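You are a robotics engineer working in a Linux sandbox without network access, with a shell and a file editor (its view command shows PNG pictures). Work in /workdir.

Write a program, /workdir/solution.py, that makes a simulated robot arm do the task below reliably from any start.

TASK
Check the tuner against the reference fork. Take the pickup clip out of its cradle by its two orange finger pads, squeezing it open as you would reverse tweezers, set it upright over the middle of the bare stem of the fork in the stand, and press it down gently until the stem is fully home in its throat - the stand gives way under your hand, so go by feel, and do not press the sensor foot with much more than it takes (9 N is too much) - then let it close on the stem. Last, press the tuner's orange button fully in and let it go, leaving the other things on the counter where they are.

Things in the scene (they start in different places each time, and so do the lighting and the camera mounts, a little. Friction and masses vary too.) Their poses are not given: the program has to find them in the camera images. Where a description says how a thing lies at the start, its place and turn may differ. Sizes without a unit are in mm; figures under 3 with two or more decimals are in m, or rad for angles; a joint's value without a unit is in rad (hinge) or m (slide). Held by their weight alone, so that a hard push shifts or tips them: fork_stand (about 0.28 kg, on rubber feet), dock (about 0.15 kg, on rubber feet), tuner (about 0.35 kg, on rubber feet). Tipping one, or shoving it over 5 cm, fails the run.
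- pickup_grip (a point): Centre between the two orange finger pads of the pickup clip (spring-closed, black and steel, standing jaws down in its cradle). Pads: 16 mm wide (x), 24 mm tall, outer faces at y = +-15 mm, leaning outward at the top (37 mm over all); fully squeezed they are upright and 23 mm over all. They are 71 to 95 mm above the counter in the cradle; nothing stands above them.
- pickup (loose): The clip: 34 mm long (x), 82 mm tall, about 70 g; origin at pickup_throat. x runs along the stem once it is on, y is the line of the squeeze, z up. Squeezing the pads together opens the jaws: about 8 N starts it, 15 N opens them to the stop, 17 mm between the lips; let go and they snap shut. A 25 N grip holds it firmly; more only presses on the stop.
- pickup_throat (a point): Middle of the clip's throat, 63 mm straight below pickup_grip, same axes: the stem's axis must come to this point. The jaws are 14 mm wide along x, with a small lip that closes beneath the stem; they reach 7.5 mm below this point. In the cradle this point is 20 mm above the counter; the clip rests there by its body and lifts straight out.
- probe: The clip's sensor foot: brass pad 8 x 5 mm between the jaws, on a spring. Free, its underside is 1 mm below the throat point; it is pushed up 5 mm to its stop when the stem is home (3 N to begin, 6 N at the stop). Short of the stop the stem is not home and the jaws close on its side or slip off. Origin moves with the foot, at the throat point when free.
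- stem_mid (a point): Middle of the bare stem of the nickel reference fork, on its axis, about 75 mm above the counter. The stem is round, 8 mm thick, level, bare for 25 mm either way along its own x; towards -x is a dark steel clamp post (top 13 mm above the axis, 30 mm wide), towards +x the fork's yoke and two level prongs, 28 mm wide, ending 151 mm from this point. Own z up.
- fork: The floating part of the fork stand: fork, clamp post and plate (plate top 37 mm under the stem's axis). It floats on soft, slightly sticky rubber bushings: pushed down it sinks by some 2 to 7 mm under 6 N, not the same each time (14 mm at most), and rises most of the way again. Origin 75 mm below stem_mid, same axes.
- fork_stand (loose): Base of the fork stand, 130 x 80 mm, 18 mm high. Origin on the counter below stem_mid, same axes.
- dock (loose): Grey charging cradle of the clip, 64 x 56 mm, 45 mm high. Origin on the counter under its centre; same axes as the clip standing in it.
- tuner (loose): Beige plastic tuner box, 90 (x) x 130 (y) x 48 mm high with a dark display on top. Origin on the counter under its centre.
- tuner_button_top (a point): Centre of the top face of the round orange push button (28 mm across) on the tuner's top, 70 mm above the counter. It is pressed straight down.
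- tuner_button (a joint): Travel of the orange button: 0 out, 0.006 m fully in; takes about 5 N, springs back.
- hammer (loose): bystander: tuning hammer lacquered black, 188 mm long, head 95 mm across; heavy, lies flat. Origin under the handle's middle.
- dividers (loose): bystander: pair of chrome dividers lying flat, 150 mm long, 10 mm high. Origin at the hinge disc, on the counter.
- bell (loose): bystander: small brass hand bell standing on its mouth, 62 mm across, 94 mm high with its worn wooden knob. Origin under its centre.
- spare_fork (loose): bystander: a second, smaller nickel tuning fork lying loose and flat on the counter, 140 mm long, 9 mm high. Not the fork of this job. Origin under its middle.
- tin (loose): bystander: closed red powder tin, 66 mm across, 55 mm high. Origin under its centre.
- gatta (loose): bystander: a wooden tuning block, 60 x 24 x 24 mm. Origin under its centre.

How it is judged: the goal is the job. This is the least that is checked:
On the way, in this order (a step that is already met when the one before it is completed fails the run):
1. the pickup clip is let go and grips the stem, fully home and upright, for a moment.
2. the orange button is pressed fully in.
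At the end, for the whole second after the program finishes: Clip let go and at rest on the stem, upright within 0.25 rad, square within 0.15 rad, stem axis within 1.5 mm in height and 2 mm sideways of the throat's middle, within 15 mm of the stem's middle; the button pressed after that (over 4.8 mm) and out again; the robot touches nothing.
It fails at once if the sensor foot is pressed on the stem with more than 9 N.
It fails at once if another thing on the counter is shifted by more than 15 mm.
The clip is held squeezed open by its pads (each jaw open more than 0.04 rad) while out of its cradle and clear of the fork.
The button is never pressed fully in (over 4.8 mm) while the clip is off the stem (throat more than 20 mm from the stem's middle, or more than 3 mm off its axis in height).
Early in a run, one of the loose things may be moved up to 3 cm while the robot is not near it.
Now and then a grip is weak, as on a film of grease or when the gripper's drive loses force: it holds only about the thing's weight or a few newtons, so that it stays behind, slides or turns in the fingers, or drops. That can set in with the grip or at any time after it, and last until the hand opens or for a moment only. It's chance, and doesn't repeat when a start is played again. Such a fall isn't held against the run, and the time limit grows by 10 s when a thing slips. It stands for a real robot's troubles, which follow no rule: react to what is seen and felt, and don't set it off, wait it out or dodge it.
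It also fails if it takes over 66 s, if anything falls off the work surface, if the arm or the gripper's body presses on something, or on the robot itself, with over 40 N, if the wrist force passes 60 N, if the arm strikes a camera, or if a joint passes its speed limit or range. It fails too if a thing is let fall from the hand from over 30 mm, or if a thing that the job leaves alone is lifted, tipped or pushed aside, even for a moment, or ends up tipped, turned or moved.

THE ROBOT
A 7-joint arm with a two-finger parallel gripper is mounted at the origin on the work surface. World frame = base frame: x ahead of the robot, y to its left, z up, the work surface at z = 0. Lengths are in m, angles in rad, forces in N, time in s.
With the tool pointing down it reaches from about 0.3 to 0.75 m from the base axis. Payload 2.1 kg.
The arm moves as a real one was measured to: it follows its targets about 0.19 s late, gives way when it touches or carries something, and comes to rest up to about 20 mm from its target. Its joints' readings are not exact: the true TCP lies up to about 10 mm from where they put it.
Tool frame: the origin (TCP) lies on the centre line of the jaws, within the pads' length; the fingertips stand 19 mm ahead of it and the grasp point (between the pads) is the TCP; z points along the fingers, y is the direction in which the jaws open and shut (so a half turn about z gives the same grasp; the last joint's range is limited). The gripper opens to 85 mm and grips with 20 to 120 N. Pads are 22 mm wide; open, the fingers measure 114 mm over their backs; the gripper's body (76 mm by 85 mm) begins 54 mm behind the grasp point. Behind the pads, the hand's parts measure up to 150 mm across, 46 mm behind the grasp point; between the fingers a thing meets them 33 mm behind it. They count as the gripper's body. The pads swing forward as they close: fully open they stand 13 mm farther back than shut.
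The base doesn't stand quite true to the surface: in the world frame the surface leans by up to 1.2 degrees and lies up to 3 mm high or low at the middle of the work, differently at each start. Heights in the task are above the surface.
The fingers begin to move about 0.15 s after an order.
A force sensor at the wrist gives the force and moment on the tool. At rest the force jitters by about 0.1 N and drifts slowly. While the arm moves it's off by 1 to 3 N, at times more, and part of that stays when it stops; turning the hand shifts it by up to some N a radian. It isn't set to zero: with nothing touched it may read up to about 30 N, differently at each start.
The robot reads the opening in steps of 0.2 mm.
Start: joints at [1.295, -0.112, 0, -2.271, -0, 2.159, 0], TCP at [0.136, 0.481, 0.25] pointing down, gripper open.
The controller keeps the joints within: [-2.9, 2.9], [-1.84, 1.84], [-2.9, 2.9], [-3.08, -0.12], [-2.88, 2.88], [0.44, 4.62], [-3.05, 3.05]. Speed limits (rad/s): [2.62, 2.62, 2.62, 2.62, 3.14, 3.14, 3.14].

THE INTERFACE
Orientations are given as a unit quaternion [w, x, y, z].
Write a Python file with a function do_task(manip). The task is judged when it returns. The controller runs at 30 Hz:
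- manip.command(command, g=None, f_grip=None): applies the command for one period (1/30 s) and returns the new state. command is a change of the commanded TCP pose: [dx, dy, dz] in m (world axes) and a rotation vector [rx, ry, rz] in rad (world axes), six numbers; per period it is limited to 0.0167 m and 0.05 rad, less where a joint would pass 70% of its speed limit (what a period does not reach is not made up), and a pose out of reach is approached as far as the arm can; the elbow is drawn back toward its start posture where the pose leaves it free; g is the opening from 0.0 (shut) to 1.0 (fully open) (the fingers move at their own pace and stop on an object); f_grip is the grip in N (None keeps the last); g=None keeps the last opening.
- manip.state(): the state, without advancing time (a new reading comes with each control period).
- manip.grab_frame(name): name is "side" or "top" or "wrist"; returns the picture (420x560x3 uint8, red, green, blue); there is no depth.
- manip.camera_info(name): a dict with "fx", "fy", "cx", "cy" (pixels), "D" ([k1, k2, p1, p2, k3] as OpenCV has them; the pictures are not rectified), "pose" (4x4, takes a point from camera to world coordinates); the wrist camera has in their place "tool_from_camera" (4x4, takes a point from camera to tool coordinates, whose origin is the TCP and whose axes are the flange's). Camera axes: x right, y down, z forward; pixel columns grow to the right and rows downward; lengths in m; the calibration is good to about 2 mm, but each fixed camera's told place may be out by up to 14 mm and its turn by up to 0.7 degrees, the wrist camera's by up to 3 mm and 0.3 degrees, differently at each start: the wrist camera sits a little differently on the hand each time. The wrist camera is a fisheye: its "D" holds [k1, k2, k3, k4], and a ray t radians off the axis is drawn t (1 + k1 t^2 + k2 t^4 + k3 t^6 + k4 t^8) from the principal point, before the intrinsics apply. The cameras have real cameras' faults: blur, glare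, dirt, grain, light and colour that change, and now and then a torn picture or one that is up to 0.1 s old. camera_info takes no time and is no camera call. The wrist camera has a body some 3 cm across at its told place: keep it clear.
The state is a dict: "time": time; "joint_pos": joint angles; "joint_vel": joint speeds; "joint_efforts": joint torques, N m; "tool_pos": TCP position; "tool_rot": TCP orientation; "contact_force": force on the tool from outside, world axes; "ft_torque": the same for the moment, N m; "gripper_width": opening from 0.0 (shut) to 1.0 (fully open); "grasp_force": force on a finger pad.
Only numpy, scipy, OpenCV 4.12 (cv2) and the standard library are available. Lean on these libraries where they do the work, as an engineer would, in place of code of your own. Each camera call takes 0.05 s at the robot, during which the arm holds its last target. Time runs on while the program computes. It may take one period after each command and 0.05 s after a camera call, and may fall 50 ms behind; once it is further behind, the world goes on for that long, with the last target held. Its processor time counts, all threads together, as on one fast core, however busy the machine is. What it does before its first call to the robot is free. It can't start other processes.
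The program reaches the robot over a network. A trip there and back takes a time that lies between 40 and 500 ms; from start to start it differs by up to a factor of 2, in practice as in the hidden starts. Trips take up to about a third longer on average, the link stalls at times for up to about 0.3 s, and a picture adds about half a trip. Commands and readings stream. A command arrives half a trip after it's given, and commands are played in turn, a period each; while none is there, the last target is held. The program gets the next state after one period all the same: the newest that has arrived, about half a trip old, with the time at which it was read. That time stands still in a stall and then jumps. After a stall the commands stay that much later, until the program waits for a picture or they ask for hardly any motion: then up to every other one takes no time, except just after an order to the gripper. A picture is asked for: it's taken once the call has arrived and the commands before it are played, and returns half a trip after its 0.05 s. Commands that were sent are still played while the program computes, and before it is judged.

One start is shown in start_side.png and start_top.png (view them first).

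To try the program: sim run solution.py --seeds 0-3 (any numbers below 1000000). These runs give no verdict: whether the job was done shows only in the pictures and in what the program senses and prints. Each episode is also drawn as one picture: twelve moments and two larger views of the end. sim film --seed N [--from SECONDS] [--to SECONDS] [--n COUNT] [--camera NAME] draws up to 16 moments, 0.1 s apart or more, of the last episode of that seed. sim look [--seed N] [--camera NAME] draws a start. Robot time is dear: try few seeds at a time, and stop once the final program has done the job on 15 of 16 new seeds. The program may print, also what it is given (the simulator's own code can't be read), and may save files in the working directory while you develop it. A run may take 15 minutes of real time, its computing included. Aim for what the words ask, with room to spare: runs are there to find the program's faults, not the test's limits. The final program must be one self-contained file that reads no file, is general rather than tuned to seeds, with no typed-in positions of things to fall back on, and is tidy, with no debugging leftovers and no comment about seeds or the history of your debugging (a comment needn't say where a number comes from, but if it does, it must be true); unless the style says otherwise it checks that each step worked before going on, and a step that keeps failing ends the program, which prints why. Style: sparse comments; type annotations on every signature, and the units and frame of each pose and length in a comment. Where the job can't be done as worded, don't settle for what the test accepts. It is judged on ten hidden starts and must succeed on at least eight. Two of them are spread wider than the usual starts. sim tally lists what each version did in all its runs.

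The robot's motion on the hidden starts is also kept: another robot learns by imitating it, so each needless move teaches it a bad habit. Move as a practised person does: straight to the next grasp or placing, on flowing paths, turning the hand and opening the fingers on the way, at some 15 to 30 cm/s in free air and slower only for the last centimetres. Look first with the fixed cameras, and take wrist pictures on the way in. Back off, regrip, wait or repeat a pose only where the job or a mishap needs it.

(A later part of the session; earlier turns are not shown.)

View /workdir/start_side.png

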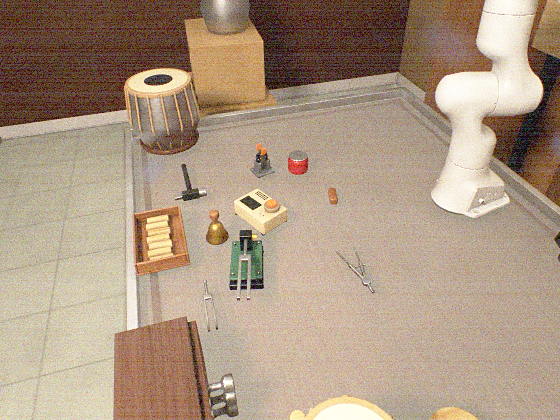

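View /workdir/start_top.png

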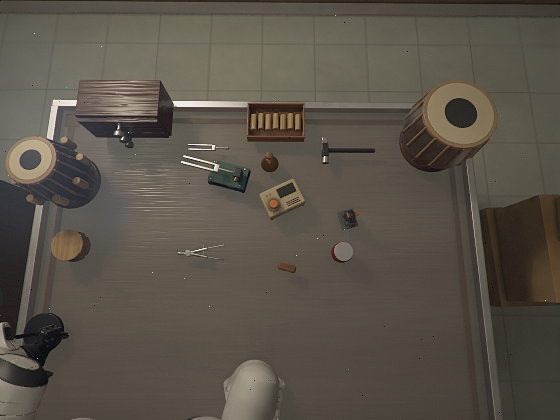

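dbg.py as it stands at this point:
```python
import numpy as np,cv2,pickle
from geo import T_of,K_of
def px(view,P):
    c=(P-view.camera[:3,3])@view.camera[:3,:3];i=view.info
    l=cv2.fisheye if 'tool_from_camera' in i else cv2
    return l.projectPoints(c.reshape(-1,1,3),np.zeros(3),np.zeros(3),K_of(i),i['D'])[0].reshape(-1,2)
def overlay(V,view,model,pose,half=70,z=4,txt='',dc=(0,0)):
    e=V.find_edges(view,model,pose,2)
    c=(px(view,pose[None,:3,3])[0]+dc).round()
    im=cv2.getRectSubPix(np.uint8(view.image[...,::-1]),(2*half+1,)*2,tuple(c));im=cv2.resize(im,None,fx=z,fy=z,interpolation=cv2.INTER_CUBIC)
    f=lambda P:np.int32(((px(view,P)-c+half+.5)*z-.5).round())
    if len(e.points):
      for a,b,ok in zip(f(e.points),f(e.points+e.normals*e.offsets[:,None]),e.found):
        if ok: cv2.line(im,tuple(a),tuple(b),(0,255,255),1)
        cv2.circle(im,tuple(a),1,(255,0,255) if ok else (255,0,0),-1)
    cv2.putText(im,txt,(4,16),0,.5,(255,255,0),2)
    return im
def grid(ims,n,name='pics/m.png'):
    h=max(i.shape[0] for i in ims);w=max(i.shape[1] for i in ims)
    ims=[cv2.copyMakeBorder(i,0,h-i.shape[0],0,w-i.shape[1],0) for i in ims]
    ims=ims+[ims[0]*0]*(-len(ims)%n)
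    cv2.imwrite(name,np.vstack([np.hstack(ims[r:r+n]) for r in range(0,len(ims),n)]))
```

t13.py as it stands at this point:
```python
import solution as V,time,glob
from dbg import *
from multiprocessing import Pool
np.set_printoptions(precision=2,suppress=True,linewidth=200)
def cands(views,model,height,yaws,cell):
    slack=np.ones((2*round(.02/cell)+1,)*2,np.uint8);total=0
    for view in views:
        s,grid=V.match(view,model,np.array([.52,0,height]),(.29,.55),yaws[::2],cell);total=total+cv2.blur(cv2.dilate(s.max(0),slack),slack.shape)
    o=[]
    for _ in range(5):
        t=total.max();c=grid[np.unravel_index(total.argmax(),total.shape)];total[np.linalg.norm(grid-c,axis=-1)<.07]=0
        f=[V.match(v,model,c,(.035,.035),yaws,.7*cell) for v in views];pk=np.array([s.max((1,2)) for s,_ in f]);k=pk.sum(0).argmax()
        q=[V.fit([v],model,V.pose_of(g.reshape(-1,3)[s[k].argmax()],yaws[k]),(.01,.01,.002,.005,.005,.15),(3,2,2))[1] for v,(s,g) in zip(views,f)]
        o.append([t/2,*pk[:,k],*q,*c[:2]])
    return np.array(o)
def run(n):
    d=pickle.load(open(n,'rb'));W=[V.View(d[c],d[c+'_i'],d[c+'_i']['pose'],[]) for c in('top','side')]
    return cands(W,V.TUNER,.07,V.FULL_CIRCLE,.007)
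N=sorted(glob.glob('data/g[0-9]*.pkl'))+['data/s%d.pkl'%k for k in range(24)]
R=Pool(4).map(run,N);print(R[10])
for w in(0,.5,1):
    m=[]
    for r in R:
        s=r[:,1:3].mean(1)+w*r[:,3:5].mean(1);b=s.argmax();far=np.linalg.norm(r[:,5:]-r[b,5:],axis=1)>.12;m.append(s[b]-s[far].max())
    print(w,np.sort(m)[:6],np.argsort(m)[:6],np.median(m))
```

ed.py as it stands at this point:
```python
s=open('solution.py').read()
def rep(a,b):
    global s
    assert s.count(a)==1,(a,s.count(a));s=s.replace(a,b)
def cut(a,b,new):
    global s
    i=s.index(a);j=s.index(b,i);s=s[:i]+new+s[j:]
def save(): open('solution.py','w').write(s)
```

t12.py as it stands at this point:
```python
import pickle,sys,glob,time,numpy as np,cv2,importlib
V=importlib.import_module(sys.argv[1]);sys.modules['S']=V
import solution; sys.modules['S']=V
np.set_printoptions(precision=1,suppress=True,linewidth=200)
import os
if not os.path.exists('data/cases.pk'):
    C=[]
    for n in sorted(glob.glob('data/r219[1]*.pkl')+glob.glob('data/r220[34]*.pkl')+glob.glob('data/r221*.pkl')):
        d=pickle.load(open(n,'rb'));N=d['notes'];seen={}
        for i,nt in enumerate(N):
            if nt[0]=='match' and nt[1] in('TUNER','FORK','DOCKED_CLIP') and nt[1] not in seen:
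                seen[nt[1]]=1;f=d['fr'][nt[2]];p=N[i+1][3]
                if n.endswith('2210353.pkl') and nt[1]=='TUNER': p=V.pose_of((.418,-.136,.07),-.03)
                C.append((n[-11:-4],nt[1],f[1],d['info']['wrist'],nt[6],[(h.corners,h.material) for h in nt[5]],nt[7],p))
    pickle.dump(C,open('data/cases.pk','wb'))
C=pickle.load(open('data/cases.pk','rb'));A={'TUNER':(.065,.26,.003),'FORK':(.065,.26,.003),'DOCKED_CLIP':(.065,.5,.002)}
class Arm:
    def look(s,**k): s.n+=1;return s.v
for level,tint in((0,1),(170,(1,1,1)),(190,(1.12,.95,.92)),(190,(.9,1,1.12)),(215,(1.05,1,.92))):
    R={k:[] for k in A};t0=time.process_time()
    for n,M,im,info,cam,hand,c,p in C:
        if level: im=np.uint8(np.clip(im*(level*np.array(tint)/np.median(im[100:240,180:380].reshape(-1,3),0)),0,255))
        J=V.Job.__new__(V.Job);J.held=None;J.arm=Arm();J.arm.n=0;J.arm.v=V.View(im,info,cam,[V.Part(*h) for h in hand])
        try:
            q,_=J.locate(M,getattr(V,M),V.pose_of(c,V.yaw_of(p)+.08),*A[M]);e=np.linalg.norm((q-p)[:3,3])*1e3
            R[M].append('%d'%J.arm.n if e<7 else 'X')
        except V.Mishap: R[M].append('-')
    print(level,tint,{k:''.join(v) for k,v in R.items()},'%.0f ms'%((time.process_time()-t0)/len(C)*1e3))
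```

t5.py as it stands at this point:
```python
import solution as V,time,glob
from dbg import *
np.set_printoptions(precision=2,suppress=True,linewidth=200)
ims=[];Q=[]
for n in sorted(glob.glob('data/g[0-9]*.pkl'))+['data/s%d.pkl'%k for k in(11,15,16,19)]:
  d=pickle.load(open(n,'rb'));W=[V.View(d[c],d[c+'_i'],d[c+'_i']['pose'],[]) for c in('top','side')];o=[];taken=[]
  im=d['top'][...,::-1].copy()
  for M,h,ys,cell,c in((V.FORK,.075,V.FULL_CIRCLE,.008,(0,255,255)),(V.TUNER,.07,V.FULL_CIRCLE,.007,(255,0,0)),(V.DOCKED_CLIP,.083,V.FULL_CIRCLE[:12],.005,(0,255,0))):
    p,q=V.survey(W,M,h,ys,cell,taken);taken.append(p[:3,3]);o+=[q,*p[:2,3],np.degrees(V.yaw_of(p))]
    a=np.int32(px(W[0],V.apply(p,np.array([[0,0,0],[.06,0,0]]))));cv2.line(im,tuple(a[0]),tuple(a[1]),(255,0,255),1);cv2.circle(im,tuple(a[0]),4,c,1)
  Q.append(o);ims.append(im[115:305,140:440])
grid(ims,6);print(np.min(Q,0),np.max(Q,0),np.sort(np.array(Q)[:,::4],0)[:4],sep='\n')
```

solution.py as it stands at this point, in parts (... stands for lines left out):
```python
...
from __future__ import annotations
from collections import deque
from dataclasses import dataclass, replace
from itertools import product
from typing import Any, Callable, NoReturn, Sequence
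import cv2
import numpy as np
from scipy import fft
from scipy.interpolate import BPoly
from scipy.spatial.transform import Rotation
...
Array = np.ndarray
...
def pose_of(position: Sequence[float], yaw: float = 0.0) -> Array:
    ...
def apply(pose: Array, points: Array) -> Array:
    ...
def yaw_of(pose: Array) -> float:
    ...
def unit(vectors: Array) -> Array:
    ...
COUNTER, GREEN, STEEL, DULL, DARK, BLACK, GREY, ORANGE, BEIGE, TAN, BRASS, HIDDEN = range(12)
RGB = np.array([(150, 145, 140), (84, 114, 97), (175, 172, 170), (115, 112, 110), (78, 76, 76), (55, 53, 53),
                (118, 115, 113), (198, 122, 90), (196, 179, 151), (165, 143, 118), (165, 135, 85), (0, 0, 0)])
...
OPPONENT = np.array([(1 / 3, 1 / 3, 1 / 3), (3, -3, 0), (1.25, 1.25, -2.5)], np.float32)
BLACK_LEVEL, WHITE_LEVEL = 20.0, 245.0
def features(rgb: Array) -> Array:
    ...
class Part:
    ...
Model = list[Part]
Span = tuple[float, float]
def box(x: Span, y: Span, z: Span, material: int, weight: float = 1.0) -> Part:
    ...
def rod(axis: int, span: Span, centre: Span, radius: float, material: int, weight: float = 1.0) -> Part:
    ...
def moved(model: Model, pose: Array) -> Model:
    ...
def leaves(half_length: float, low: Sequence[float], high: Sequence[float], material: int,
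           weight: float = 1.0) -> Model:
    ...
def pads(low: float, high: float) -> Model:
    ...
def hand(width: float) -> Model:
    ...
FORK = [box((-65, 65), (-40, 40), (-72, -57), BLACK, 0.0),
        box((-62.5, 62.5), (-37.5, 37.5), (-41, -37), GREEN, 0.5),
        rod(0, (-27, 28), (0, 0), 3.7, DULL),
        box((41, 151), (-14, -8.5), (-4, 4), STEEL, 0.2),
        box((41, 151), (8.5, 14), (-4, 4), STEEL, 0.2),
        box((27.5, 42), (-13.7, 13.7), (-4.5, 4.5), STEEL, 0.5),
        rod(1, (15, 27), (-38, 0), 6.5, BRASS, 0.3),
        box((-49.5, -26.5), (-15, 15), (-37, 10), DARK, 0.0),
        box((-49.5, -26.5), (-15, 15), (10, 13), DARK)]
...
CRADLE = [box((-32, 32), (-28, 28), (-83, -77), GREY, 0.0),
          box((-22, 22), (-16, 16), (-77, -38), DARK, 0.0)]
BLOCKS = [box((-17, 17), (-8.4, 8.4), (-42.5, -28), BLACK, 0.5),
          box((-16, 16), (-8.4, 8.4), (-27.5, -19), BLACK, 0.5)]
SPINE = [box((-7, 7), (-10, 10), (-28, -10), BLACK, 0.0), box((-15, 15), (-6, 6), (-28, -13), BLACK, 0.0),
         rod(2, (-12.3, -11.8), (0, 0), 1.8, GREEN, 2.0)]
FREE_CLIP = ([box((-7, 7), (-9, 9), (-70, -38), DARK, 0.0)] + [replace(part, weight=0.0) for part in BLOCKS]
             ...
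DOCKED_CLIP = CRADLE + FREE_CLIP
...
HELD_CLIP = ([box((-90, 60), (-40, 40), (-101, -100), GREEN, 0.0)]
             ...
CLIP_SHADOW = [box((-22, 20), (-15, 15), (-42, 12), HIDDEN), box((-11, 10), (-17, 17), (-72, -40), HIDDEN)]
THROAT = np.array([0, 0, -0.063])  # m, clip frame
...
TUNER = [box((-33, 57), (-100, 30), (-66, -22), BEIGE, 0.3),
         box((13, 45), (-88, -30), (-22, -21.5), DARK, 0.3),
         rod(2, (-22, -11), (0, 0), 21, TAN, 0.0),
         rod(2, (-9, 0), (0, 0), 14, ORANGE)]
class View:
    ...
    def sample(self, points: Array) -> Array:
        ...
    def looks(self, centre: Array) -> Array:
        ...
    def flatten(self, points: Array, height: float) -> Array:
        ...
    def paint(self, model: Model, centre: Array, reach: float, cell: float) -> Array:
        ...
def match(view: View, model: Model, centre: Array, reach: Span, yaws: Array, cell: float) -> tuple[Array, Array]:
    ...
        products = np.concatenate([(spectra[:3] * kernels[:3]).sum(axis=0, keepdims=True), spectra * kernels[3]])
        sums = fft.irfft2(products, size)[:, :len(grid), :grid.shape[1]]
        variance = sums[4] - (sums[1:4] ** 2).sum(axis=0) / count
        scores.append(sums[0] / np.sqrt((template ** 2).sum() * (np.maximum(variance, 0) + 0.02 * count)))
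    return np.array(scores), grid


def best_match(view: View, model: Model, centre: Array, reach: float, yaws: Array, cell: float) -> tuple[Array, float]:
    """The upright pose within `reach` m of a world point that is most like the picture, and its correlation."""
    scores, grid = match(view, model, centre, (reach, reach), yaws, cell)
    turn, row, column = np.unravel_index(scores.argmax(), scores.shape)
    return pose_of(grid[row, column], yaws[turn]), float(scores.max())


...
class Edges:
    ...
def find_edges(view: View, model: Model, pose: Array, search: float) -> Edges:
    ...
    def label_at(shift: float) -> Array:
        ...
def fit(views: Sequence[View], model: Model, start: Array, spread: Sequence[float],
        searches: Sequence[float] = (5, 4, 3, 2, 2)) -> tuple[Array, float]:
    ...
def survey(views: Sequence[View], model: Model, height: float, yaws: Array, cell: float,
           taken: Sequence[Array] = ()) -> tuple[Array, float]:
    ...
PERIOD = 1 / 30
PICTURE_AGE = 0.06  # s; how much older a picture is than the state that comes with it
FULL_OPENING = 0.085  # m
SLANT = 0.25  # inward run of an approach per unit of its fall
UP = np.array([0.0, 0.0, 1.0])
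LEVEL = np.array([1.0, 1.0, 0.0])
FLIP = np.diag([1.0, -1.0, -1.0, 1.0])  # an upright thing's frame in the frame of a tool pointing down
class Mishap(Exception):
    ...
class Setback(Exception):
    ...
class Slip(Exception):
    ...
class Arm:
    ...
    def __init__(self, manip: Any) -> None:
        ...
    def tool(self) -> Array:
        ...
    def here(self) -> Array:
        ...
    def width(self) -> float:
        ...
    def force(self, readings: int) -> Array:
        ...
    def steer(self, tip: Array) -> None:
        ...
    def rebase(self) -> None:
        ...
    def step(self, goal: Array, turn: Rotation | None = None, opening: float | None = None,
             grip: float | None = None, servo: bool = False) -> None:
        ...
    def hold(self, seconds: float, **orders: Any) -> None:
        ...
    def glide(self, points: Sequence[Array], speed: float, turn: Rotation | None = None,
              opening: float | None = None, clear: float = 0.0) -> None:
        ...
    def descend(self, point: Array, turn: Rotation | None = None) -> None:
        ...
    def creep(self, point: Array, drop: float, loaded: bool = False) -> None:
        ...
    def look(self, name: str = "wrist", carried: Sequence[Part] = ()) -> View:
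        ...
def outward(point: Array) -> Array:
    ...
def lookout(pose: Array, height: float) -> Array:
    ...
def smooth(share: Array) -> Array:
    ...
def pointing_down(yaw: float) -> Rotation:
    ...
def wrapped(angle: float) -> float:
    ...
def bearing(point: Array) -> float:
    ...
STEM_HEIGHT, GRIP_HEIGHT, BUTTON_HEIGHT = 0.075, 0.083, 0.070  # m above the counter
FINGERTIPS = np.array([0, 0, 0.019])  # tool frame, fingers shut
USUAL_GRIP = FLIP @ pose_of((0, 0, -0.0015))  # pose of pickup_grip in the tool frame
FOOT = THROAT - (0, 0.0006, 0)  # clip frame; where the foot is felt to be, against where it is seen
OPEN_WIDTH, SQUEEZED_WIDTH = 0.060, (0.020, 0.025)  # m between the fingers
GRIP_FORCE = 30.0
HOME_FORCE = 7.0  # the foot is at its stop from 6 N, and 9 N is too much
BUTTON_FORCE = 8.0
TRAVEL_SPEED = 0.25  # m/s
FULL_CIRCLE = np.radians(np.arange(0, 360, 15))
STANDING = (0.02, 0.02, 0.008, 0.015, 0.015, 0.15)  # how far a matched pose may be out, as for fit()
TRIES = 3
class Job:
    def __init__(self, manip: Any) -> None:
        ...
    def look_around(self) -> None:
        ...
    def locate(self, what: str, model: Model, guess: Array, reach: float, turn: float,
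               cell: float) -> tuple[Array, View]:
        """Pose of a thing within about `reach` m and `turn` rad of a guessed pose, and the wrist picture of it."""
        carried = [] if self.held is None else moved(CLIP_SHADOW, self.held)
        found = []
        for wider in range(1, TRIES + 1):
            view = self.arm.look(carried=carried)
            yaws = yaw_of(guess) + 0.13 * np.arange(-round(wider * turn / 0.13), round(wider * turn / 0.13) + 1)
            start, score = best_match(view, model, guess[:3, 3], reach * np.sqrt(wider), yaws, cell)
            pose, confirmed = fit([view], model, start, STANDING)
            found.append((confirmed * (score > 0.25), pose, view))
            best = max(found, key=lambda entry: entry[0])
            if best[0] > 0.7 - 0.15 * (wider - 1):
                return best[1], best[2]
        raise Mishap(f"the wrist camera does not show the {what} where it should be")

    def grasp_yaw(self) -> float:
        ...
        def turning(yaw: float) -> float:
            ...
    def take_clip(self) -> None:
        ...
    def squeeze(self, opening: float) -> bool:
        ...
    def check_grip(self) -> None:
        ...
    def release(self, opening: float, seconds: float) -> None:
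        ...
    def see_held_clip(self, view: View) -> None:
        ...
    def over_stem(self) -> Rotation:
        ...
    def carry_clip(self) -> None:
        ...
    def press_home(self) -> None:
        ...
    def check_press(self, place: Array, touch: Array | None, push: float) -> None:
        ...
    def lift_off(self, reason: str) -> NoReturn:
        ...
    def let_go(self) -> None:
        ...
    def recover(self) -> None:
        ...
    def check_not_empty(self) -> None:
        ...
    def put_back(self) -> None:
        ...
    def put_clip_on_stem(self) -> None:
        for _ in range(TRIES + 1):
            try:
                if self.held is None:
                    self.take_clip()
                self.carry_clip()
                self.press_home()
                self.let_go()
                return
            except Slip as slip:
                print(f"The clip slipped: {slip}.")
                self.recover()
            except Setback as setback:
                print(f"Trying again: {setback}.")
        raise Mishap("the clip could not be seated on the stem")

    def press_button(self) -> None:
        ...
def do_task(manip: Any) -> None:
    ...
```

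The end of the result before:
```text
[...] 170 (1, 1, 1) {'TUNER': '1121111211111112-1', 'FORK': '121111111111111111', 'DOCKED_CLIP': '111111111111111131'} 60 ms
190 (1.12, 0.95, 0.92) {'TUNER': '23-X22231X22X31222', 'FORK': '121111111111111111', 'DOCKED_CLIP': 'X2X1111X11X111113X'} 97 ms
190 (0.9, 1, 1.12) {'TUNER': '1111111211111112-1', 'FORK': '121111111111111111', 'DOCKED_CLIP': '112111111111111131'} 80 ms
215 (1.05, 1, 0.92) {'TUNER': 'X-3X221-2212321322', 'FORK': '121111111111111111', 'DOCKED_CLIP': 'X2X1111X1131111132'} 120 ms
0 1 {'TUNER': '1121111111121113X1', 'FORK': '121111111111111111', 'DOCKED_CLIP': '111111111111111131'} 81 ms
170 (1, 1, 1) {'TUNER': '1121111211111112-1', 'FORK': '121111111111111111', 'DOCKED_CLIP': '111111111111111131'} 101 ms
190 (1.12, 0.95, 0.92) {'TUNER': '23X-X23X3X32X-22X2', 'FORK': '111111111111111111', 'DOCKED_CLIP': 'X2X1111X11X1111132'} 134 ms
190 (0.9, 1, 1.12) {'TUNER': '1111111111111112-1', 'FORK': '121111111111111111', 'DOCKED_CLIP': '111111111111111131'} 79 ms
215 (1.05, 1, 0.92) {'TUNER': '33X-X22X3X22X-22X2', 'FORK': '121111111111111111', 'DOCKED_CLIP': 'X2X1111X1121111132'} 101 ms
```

```bash
cd /workdir && cat > t13.py <<'EOF'
import pickle,sys,numpy as np,solution as V
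from dbg import *
np.set_printoptions(precision=1,suppress=True,linewidth=200)
C=pickle.load(open('data/cases.pk','rb'));ims=[]
sel=[(i,c) for i,c in enumerate([c for c in C if c[1]=='TUNER']) if i in(16,2,11,15,0,3)]+[(i,c) for i,c in enumerate([c for c in C if c[1]=='DOCKED_CLIP']) if i in(0,2,7,16)]
for i,(n,M,im,info,cam,hand,c,p) in sel:
    if M!='TUNER' or i in(0,3): im=np.uint8(np.clip(im*(190*np.array((1.12,.95,.92))/np.median(im[100:240,180:380].reshape(-1,3),0)),0,255))
    v=V.View(im,info,cam,[V.Part(*h) for h in hand]);m=getattr(V,M)
    s,sc=V.best_match(v,m,c,.065,V.yaw_of(p)+.08+.13*np.arange(-2,3),.003 if M=='TUNER' else .002);q,cf=V.fit([v],m,s,V.STANDING);q2,cf2=V.fit([v],m,p,V.STANDING)
    print(M,i,(s-p)[:3,3]*1e3,'%.2f'%sc,(q-p)[:3,3]*1e3,'%.2f'%cf,'| true start',(q2-p)[:3,3]*1e3,'%.2f'%cf2)
    ims.append(overlay(V,v,m,q2,62,3,'%d q%.2f'%(i,cf2),(0,-10)))
grid(ims,5)
EOF
python3 t13.py
```

View /workdir/pics/m.png

```text
TUNER 0 [ 3.7  2.9 -6. ] 0.75 [ 0.3 -1.   2.2] 0.55 | true start [ 0.5 -0.7 -0.3] 0.56
TUNER 2 [-3.3  6.2  5.1] 0.62 [ 0.1  0.  -0.2] 0.68 | true start [-0.2  0.4 -0.2] 0.69
TUNER 3 [-0.6 -3.1 -2.2] 0.71 [  2.7   1.4 -10. ] 0.42 | true start [  2.6   1.6 -10.1] 0.42
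TUNER 11 [ 1.6  1.1 -3.5] 0.85 [-0.   0.   0.1] 0.69 | true start [ 0.1  0.2 -0.3] 0.74
TUNER 15 [-2.4  0.8 -6.1] 0.71 [-0.1 -0.1  0.1] 0.66 | true start [-0.2 -0.1  0.3] 0.67
TUNER 16 [-0.1  1.8  0. ] 0.70 [ 2.4  0.3 -7. ] 0.58 | true start [ 2.4  0.3 -7. ] 0.58
DOCKED_CLIP 0 [ 0.7  0.1 -8. ] 0.83 [ 2.  -1.2 -8.4] 0.70 | true start [ 1.4 -0.8 -5.9] 0.75
DOCKED_CLIP 2 [ 0.6  1.5 -3.9] 0.78 [  4.3  -0.6 -13. ] 0.57 | true start [ 3.  -0.4 -9.2] 0.66
DOCKED_CLIP 7 [1.2 0.5 1. ] 0.70 [-1.4  0.9  7. ] 0.73 | true start [-1.3  1.1  7.1] 0.70
DOCKED_CLIP 16 [-0.9  3.   5.4] 0.73 [ 0.2 -0.4 -1.5] 0.48 | true start [ 0.5 -0.8 -3.3] 0.52
```

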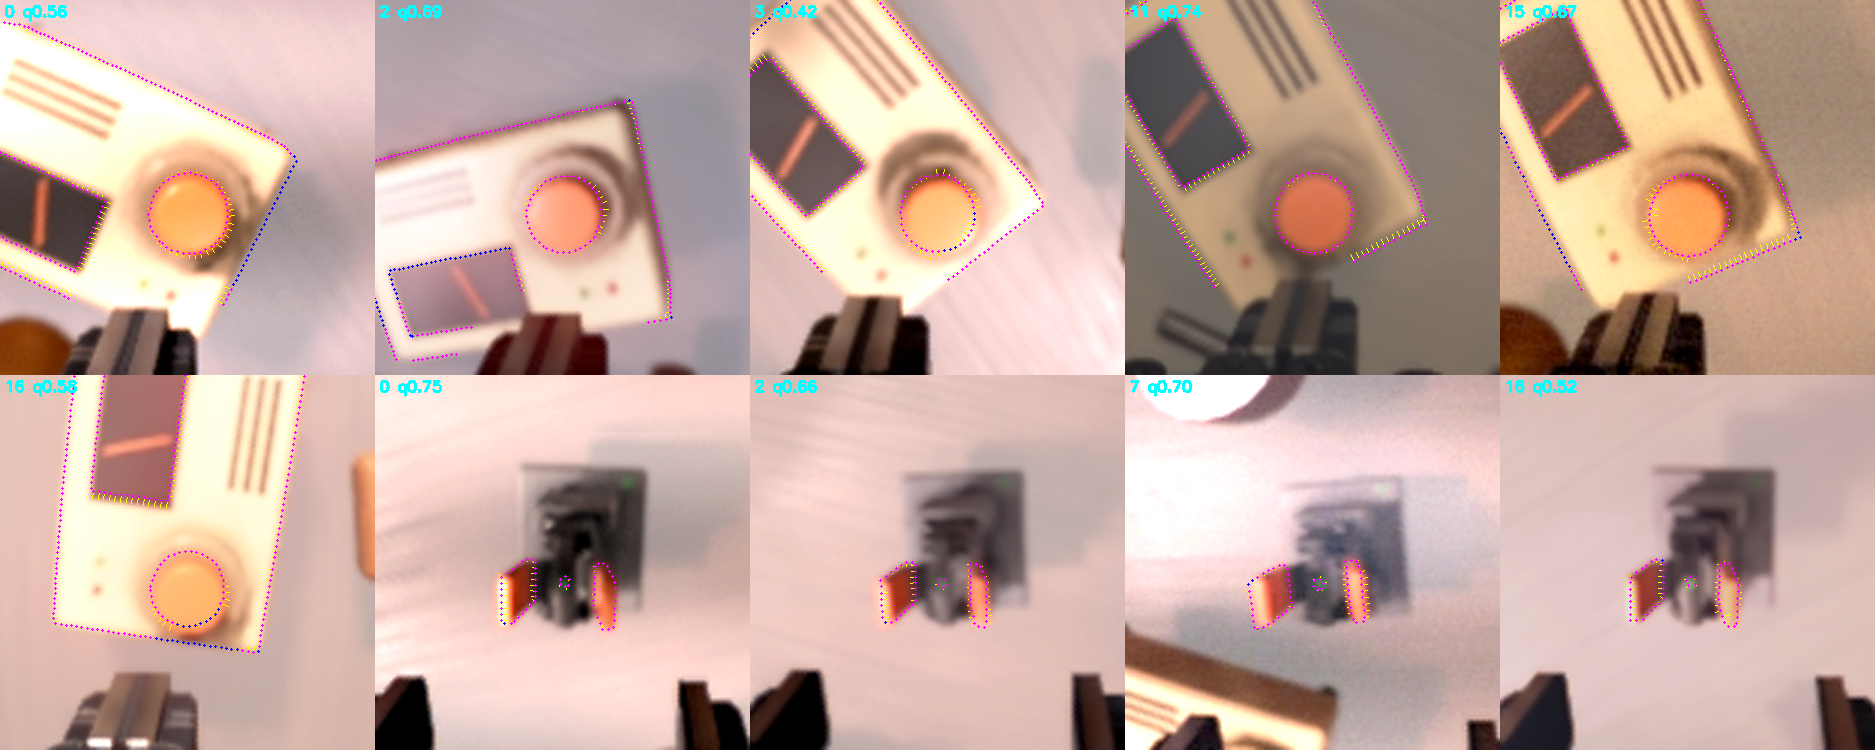

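```bash
cd /workdir && cat > e_v.py <<'EOF'
from ed import *
rep('found.append((confirmed * (score > 0.25), pose, view))','found.append((max(confirmed * (score > 0.25), score - 0.2), pose, view))')
rep('for _ in range(TRIES + 1):','for _ in range(SEATING_TRIES):')
rep('TRIES = 3\n','TRIES, SEATING_TRIES = 3, 5\n')
save()
EOF
python3 e_v.py; sed -i 's/e=np.linalg.norm((q-p)\[:3,3\])\*1e3/e=max(np.linalg.norm((q-p)[:2,3])*1.2e3,abs((q-p)[2,3])*500)/' t12.py; python3 t12.py solution; python3 t5.py; cp pics/m.png pics/m_new.png
cat > t14.py <<'EOF'
import pickle,sys,glob,numpy as np,solution as V,sol_v18 as O
sys.modules['S']=V
np.set_printoptions(precision=2,suppress=True,linewidth=200)
D={}
for n in sorted(glob.glob('data/r219[1]*.pkl')+glob.glob('data/r220[34]*.pkl')+glob.glob('data/r221*.pkl')):
    d=pickle.load(open(n,'rb'))
    for nt in d['notes']:
        if nt[0]=='fit' and nt[1]!='TUNER':
            _,M,k,p,q,hand,cam,st=nt;r=[]
            a=((0.003, 0.003, 0.0012, 0.03, 0.012, 0.003),(4,3,3,2,2)) if M=='HELD_CLIP' else (V.STANDING,)
            for X in(V,O): r.append(X.fit([X.View(d['fr'][k][1],d['info']['wrist'],cam,hand)],getattr(X,M),st,*a))
            D.setdefault(M,[]).append(np.r_[(r[0][0]-r[1][0])[:3,3]*1e3,r[0][1]-r[1][1]])
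for M,v in D.items(): print(M,len(v),np.abs(v).max(0))
EOF
python3 t14.py
```

View /workdir/pics/m_new.png

```text
0 1 {'TUNER': '112111111112111221', 'FORK': '121111111111111111', 'DOCKED_CLIP': '111111111111111131'} 90 ms
170 (1, 1, 1) {'TUNER': '1121111211111112-1', 'FORK': '121111111111111111', 'DOCKED_CLIP': '111111111111111131'} 88 ms
190 (1.12, 0.95, 0.92) {'TUNER': '23-322231222231222', 'FORK': '121111111111111111', 'DOCKED_CLIP': '222111111111111132'} 111 ms
190 (0.9, 1, 1.12) {'TUNER': '1111111211111112-1', 'FORK': '121111111111111111', 'DOCKED_CLIP': '112111111111111131'} 63 ms
215 (1.05, 1, 0.92) {'TUNER': '2332221-2212221322', 'FORK': '121111111111111111', 'DOCKED_CLIP': '12X111111121111132'} 123 ms
[  0.84   0.44  -0.04  60.     0.82   0.41  -0.44 -45.     1.04   0.41  -0.43   0.  ]
[  1.3    0.7    0.27 120.     1.35   0.63   0.02  30.     1.35   0.67   0.01 165.  ]
[[0.84 0.82 1.04]
 [1.09 0.83 1.04]
 [1.12 0.88 1.09]
 [1.13 0.93 1.13]]
DOCKED_CLIP 37 [0.15 0.46 1.   0.07]
FORK 57 [0.04 0.02 0.14 0.01]
HELD_CLIP 62 [0.01 0.02 0.01 0.02]
FREE_CLIP 18 [0.02 0.11 0.25 0.04]
```

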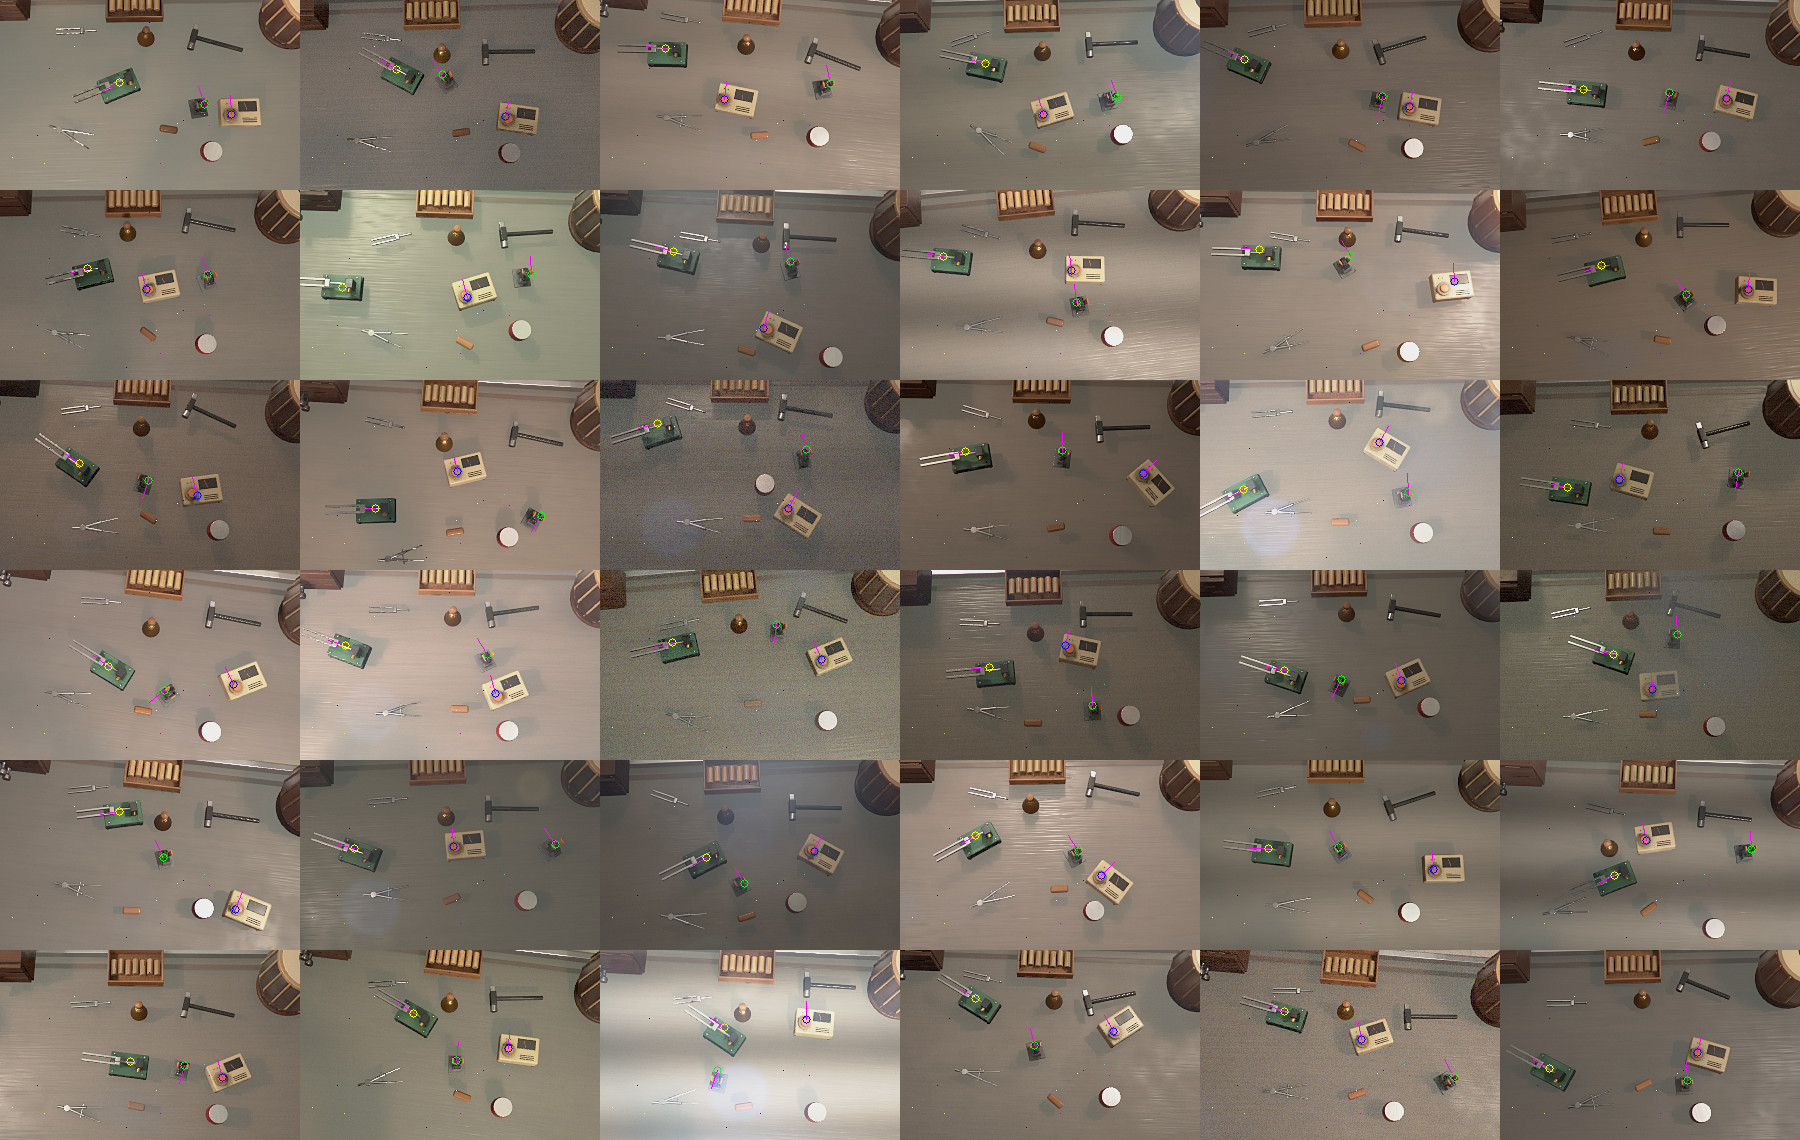

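```bash
cd /workdir && cat > e_w.py <<'EOF'
from ed import *
cut('def best_match','    turn, row, column','''def best_match(view: View, model: Model, centre: Array, reach: float, yaws: Array, cell: float,
               ruled_out: Sequence[Array] = ()) -> tuple[Array, float]:
    """The upright pose within `reach` m of a world point that is most like the picture, and its correlation."""
    scores, grid = match(view, model, centre, (reach, reach), yaws, cell)
    for point in ruled_out:
        scores[:, np.linalg.norm(grid - point, axis=-1) < reach / 3] = 0
''')
rep("        found = []\n        for wider","        found, ruled_out = [], []  # the latter are world points at which no outline was seen\n        for wider")
rep("reach * np.sqrt(wider), yaws, cell)","reach * np.sqrt(wider), yaws, cell, ruled_out)")
rep("""                return best[1], best[2]
""","""                return best[1], best[2]
            if confirmed < 0.2 and score > 0.4 and np.linalg.norm((start - guess)[:3, 3]) > reach / 2:
                ruled_out.append(start[:3, 3])
""")
save()
EOF
python3 e_w.py; python3 t12.py solution; cat > t15.py <<'EOF'
import solution as V,sol_v18 as O,glob,pickle,numpy as np
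np.set_printoptions(precision=3,suppress=True)
n=sorted(glob.glob('data/g[0-9]*.pkl'))[10];d=pickle.load(open(n,'rb'))
for X in(O,V):
    W=[X.View(d[c],d[c+'_i'],d[c+'_i']['pose'],[]) for c in('top','side')]
    p,q=X.survey(W,X.TUNER,.07,X.FULL_CIRCLE,.007);print(n,p[:2,3],np.degrees(X.yaw_of(p)),q)
    for w in W: 
        b,s=X.best_match(w,X.TUNER,p[:3,3],.08,X.FULL_CIRCLE,.005);print('   ',b[:2,3],np.degrees(X.yaw_of(b)),s)
EOF
python3 t15.py
```

```text
0 1 {'TUNER': '112111111112111221', 'FORK': '121111111111111111', 'DOCKED_CLIP': '111111111111111131'} 53 ms
170 (1, 1, 1) {'TUNER': '1121111211111112-1', 'FORK': '121111111111111111', 'DOCKED_CLIP': '111111111111111131'} 69 ms
190 (1.12, 0.95, 0.92) {'TUNER': '23-322231222231222', 'FORK': '121111111111111111', 'DOCKED_CLIP': '222111111111111132'} 101 ms
190 (0.9, 1, 1.12) {'TUNER': '1111111211111112-1', 'FORK': '121111111111111111', 'DOCKED_CLIP': '112111111111111131'} 73 ms
215 (1.05, 1, 0.92) {'TUNER': '2332221-2212221322', 'FORK': '121111111111111111', 'DOCKED_CLIP': '12X111111121111132'} 84 ms
data/g219754662.pkl [ 0.539 -0.416] 0.0 0.8204053716787907
    [ 0.519 -0.376] 150.0 0.36330217123031616
    [ 0.544 -0.436] 0.0 0.5352190136909485
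data/g219754662.pkl [ 0.539 -0.415] 0.0 0.8216183651884199
    [ 0.514 -0.37 ] 105.00000000000001 0.36438459157943726
    [ 0.544 -0.435] 0.0 0.5081185698509216
```

```bash
cd /workdir && sed 's/20.0, 245.0/20.0, 2450.0/' solution.py > sv.py; python3 t12.py sv; cat > t16.py <<'EOF'
import pickle,sys,numpy as np,solution as V
np.set_printoptions(precision=1,suppress=True,linewidth=200)
C=[c for c in pickle.load(open('data/cases.pk','rb')) if c[1]=='TUNER']
for i,level,tint in((16,170,(1,1,1)),(2,190,(1.12,.95,.92)),(7,215,(1.05,1,.92))):
    n,M,im,info,cam,hand,c,p=C[i]
    im=np.uint8(np.clip(im*(level*np.array(tint)/np.median(im[100:240,180:380].reshape(-1,3),0)),0,255))
    v=V.View(im,info,cam,[V.Part(*h) for h in hand]);m=V.TUNER;out=[]
    for k in range(3):
        s,sc=V.best_match(v,m,c,.065,V.yaw_of(p)+.08+.13*np.arange(-2,3),.003,out);q,cf=V.fit([v],m,s,V.STANDING);out.append(s[:3,3])
        print(i,(s-p)[:3,3]*1e3,'%.2f %.2f'%(sc,cf))
    print('  true %.2f'%V.fit([v],m,p,V.STANDING)[1])
EOF
python3 t16.py
```

```text
0 1 {'TUNER': '1121111111121112-1', 'FORK': '121111111111111111', 'DOCKED_CLIP': '111111111111111131'} 74 ms
170 (1, 1, 1) {'TUNER': '1121111211111112-1', 'FORK': '121111111111111111', 'DOCKED_CLIP': '111111111111111131'} 81 ms
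190 (1.12, 0.95, 0.92) {'TUNER': '2--2121311112213-2', 'FORK': '121111111111111111', 'DOCKED_CLIP': '222111111111111132'} 93 ms
190 (0.9, 1, 1.12) {'TUNER': '1111111211111112-1', 'FORK': '221111111111111111', 'DOCKED_CLIP': '112111111111111131'} 63 ms
215 (1.05, 1, 0.92) {'TUNER': '33-3121312212X13-2', 'FORK': '121111111111111111', 'DOCKED_CLIP': '12X112121121111132'} 104 ms
16 [-66.1 -34.2   0. ] 0.48 0.12
16 [-3.1  4.8  0. ] 0.47 0.24
16 [ 20.9 -52.2   0. ] 0.43 0.11
  true 0.32
2 [-9.3  9.2  5.1] 0.50 0.31
2 [ 47.7 -23.8   5.1] 0.34 0.28
2 [-15.3  30.2   5.1] 0.21 0.18
  true 0.67
7 [-3.7  4.4  5.6] 0.57 0.32
7 [-24.7  -1.6   5.6] 0.36 0.15
7 [-18.7  22.4   5.6] 0.24 0.17
  true 0.35
```

```bash
cd /workdir && cat > e_x.py <<'EOF'
from ed import *
rep(''',
               ruled_out: Sequence[Array] = ()) -> tuple''',') -> tuple')
rep('''    for point in ruled_out:
        scores[:, np.linalg.norm(grid - point, axis=-1) < reach / 3] = 0
''','')
rep("found, ruled_out = [], []  # the latter are world points at which no outline was seen","found = []")
rep(", cell, ruled_out)",", cell)")
rep("""            if confirmed < 0.2 and score > 0.4 and np.linalg.norm((start - guess)[:3, 3]) > reach / 2:
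                ruled_out.append(start[:3, 3])
""","")
save()
EOF
python3 e_x.py; diff sol_v18.py solution.py; awk 'length>120{print FNR": "length}' solution.py; sim run solution.py --seeds 214,300-307 | tee out_300.txt | sed 's/(forces smoothed.*limit)//'
```

```text
50c50
< BLACK_LEVEL = 20.0
---
> BLACK_LEVEL, WHITE_LEVEL = 20.0, 245.0
57,59d56
< LOOKS = features(RGB)
< 
< 
171a169,175
>     def looks(self, centre: Array) -> Array:
>         """Features of each material near a world point, with the highlights that the exposure burns out."""
>         steps = np.linspace(-0.15, 0.15, 15)
>         around = self.sample(centre + np.stack(np.meshgrid(steps, steps, [0.0]), axis=-1)[:, :, 0])
>         counter = np.percentile(around, 70, axis=(0, 1))
>         return features(np.minimum(RGB, RGB[COUNTER] * WHITE_LEVEL / np.maximum(counter, 1)))
> 
211c215
<     looks = LOOKS[[part.material for part in model] + [COUNTER]]
---
>     looks = view.looks(centre)[[part.material for part in model] + [COUNTER]]
283c287,288
<     contrast = LOOKS[outer[keep]] - LOOKS[inner[keep]]
---
>     looks = view.looks(centre)
>     contrast = looks[outer[keep]] - looks[inner[keep]]
551c556
< TRIES = 3
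---
> TRIES, SEATING_TRIES = 3, 5
582c587
<             found.append((confirmed * (score > 0.25), pose, view))
---
>             found.append((max(confirmed * (score > 0.25), score - 0.2), pose, view))
813c818
<         for _ in range(TRIES + 1):
---
>         for _ in range(SEATING_TRIES):
seed 214: ran (26.06 s, 0.28 s of it while the program computed)
  peaks : {'wrist_N': 14.02, 'joint_speed': 0.32}
seed 300: ran (25.41 s, 0.17 s of it while the program computed)
  peaks : {'wrist_N': 11.59, 'joint_speed': 0.34}
seed 301: ran (26.11 s, 0.77 s of it while the program computed)
  peaks : {'wrist_N': 11.62, 'joint_speed': 0.33}
seed 302: ran (25.93 s, 0.47 s of it while the program computed)
  peaks : {'wrist_N': 13.08, 'joint_speed': 0.32}
seed 303: ran (25.5 s, 0.49 s of it while the program computed)
  peaks : {'wrist_N': 13.07, 'joint_speed': 0.3}
seed 304: ran (26.51 s, 0.57 s of it while the program computed)
  peaks : {'wrist_N': 13.29, 'joint_speed': 0.3}
seed 305: ran (27.22 s, 1.07 s of it while the program computed)
  peaks : {'wrist_N': 12.98, 'joint_speed': 0.28}
seed 306: ran (43.11 s, 0.46 s of it while the program computed)
  peaks : {'wrist_N': 10.04, 'joint_speed': 0.32}
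  printed:
    The clip slipped: the clip is not seen in its place between the fingers.
seed 307: ran (25.73 s, 0.33 s of it while the program computed)
  peaks : {'wrist_N': 11.64, 'joint_speed': 0.26}
seed 214 drawn, picture: /workdir/pics/film_120_214.png
seed 300 drawn, picture: /workdir/pics/film_120_300.png
seed 301 drawn, picture: /workdir/pics/film_120_301.png
seed 302 drawn, picture: /workdir/pics/film_120_302.png
seed 303 drawn, picture: /workdir/pics/film_120_303.png
seed 304 drawn, picture: /workdir/pics/film_120_304.png
seed 305 drawn, picture: /workdir/pics/film_120_305.png
seed 306 drawn, picture: /workdir/pics/film_120_306.png
seed 307 drawn, picture: /workdir/pics/film_120_307.png
9 run
```

View /workdir/pics/film_120_306.png

```bash
cd /workdir && sim film --seed 306 --from 6 --to 21 --n 16 --camera wrist
```

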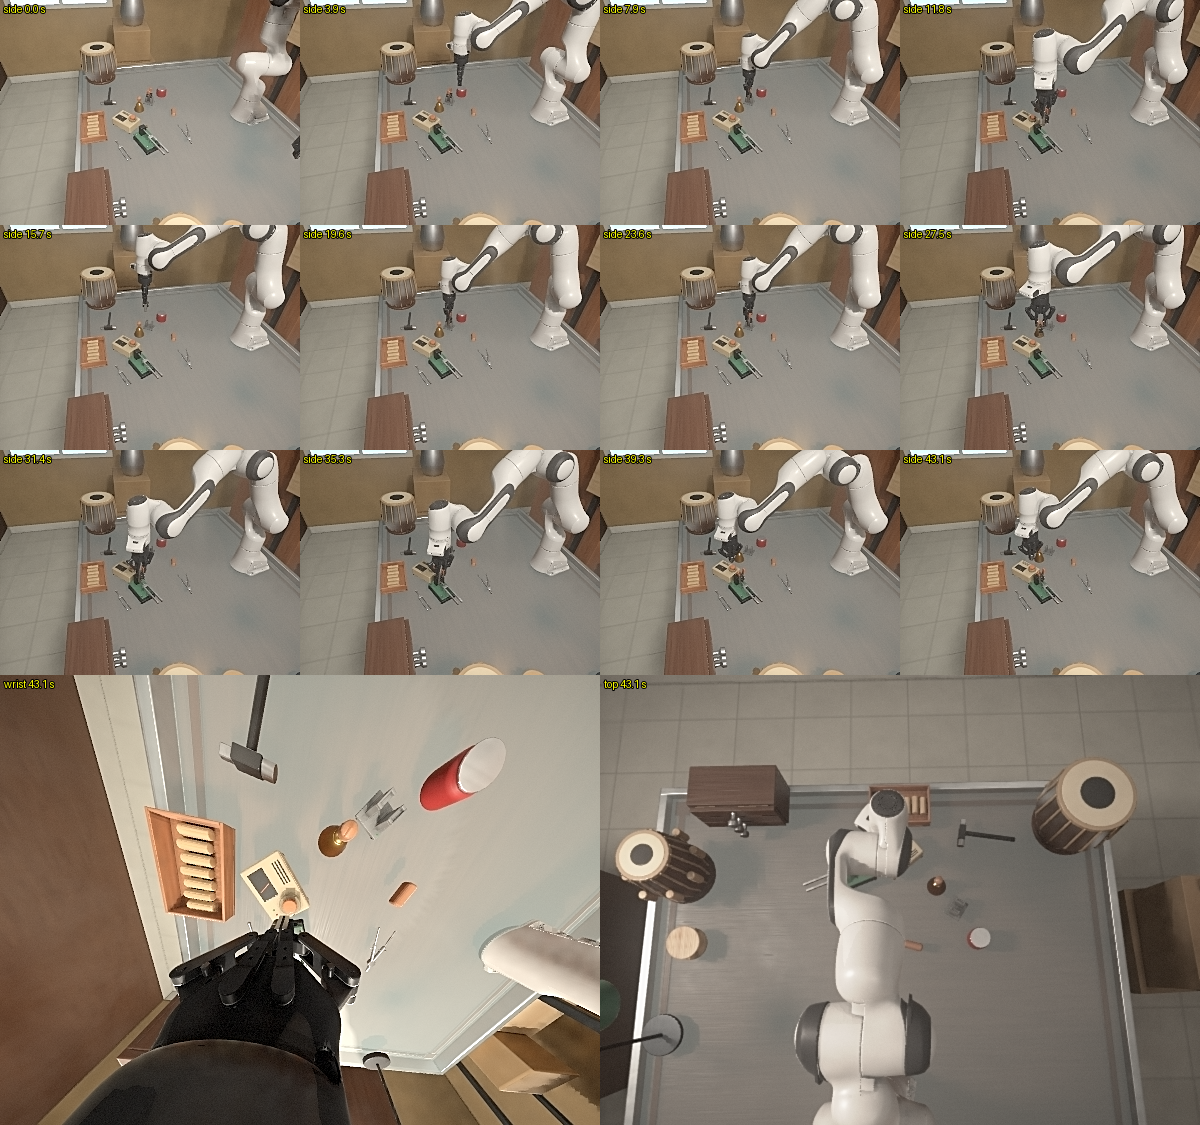

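```text
picture: /workdir/pics/part_0_306.png
```

View /workdir/pics/part_0_306.png

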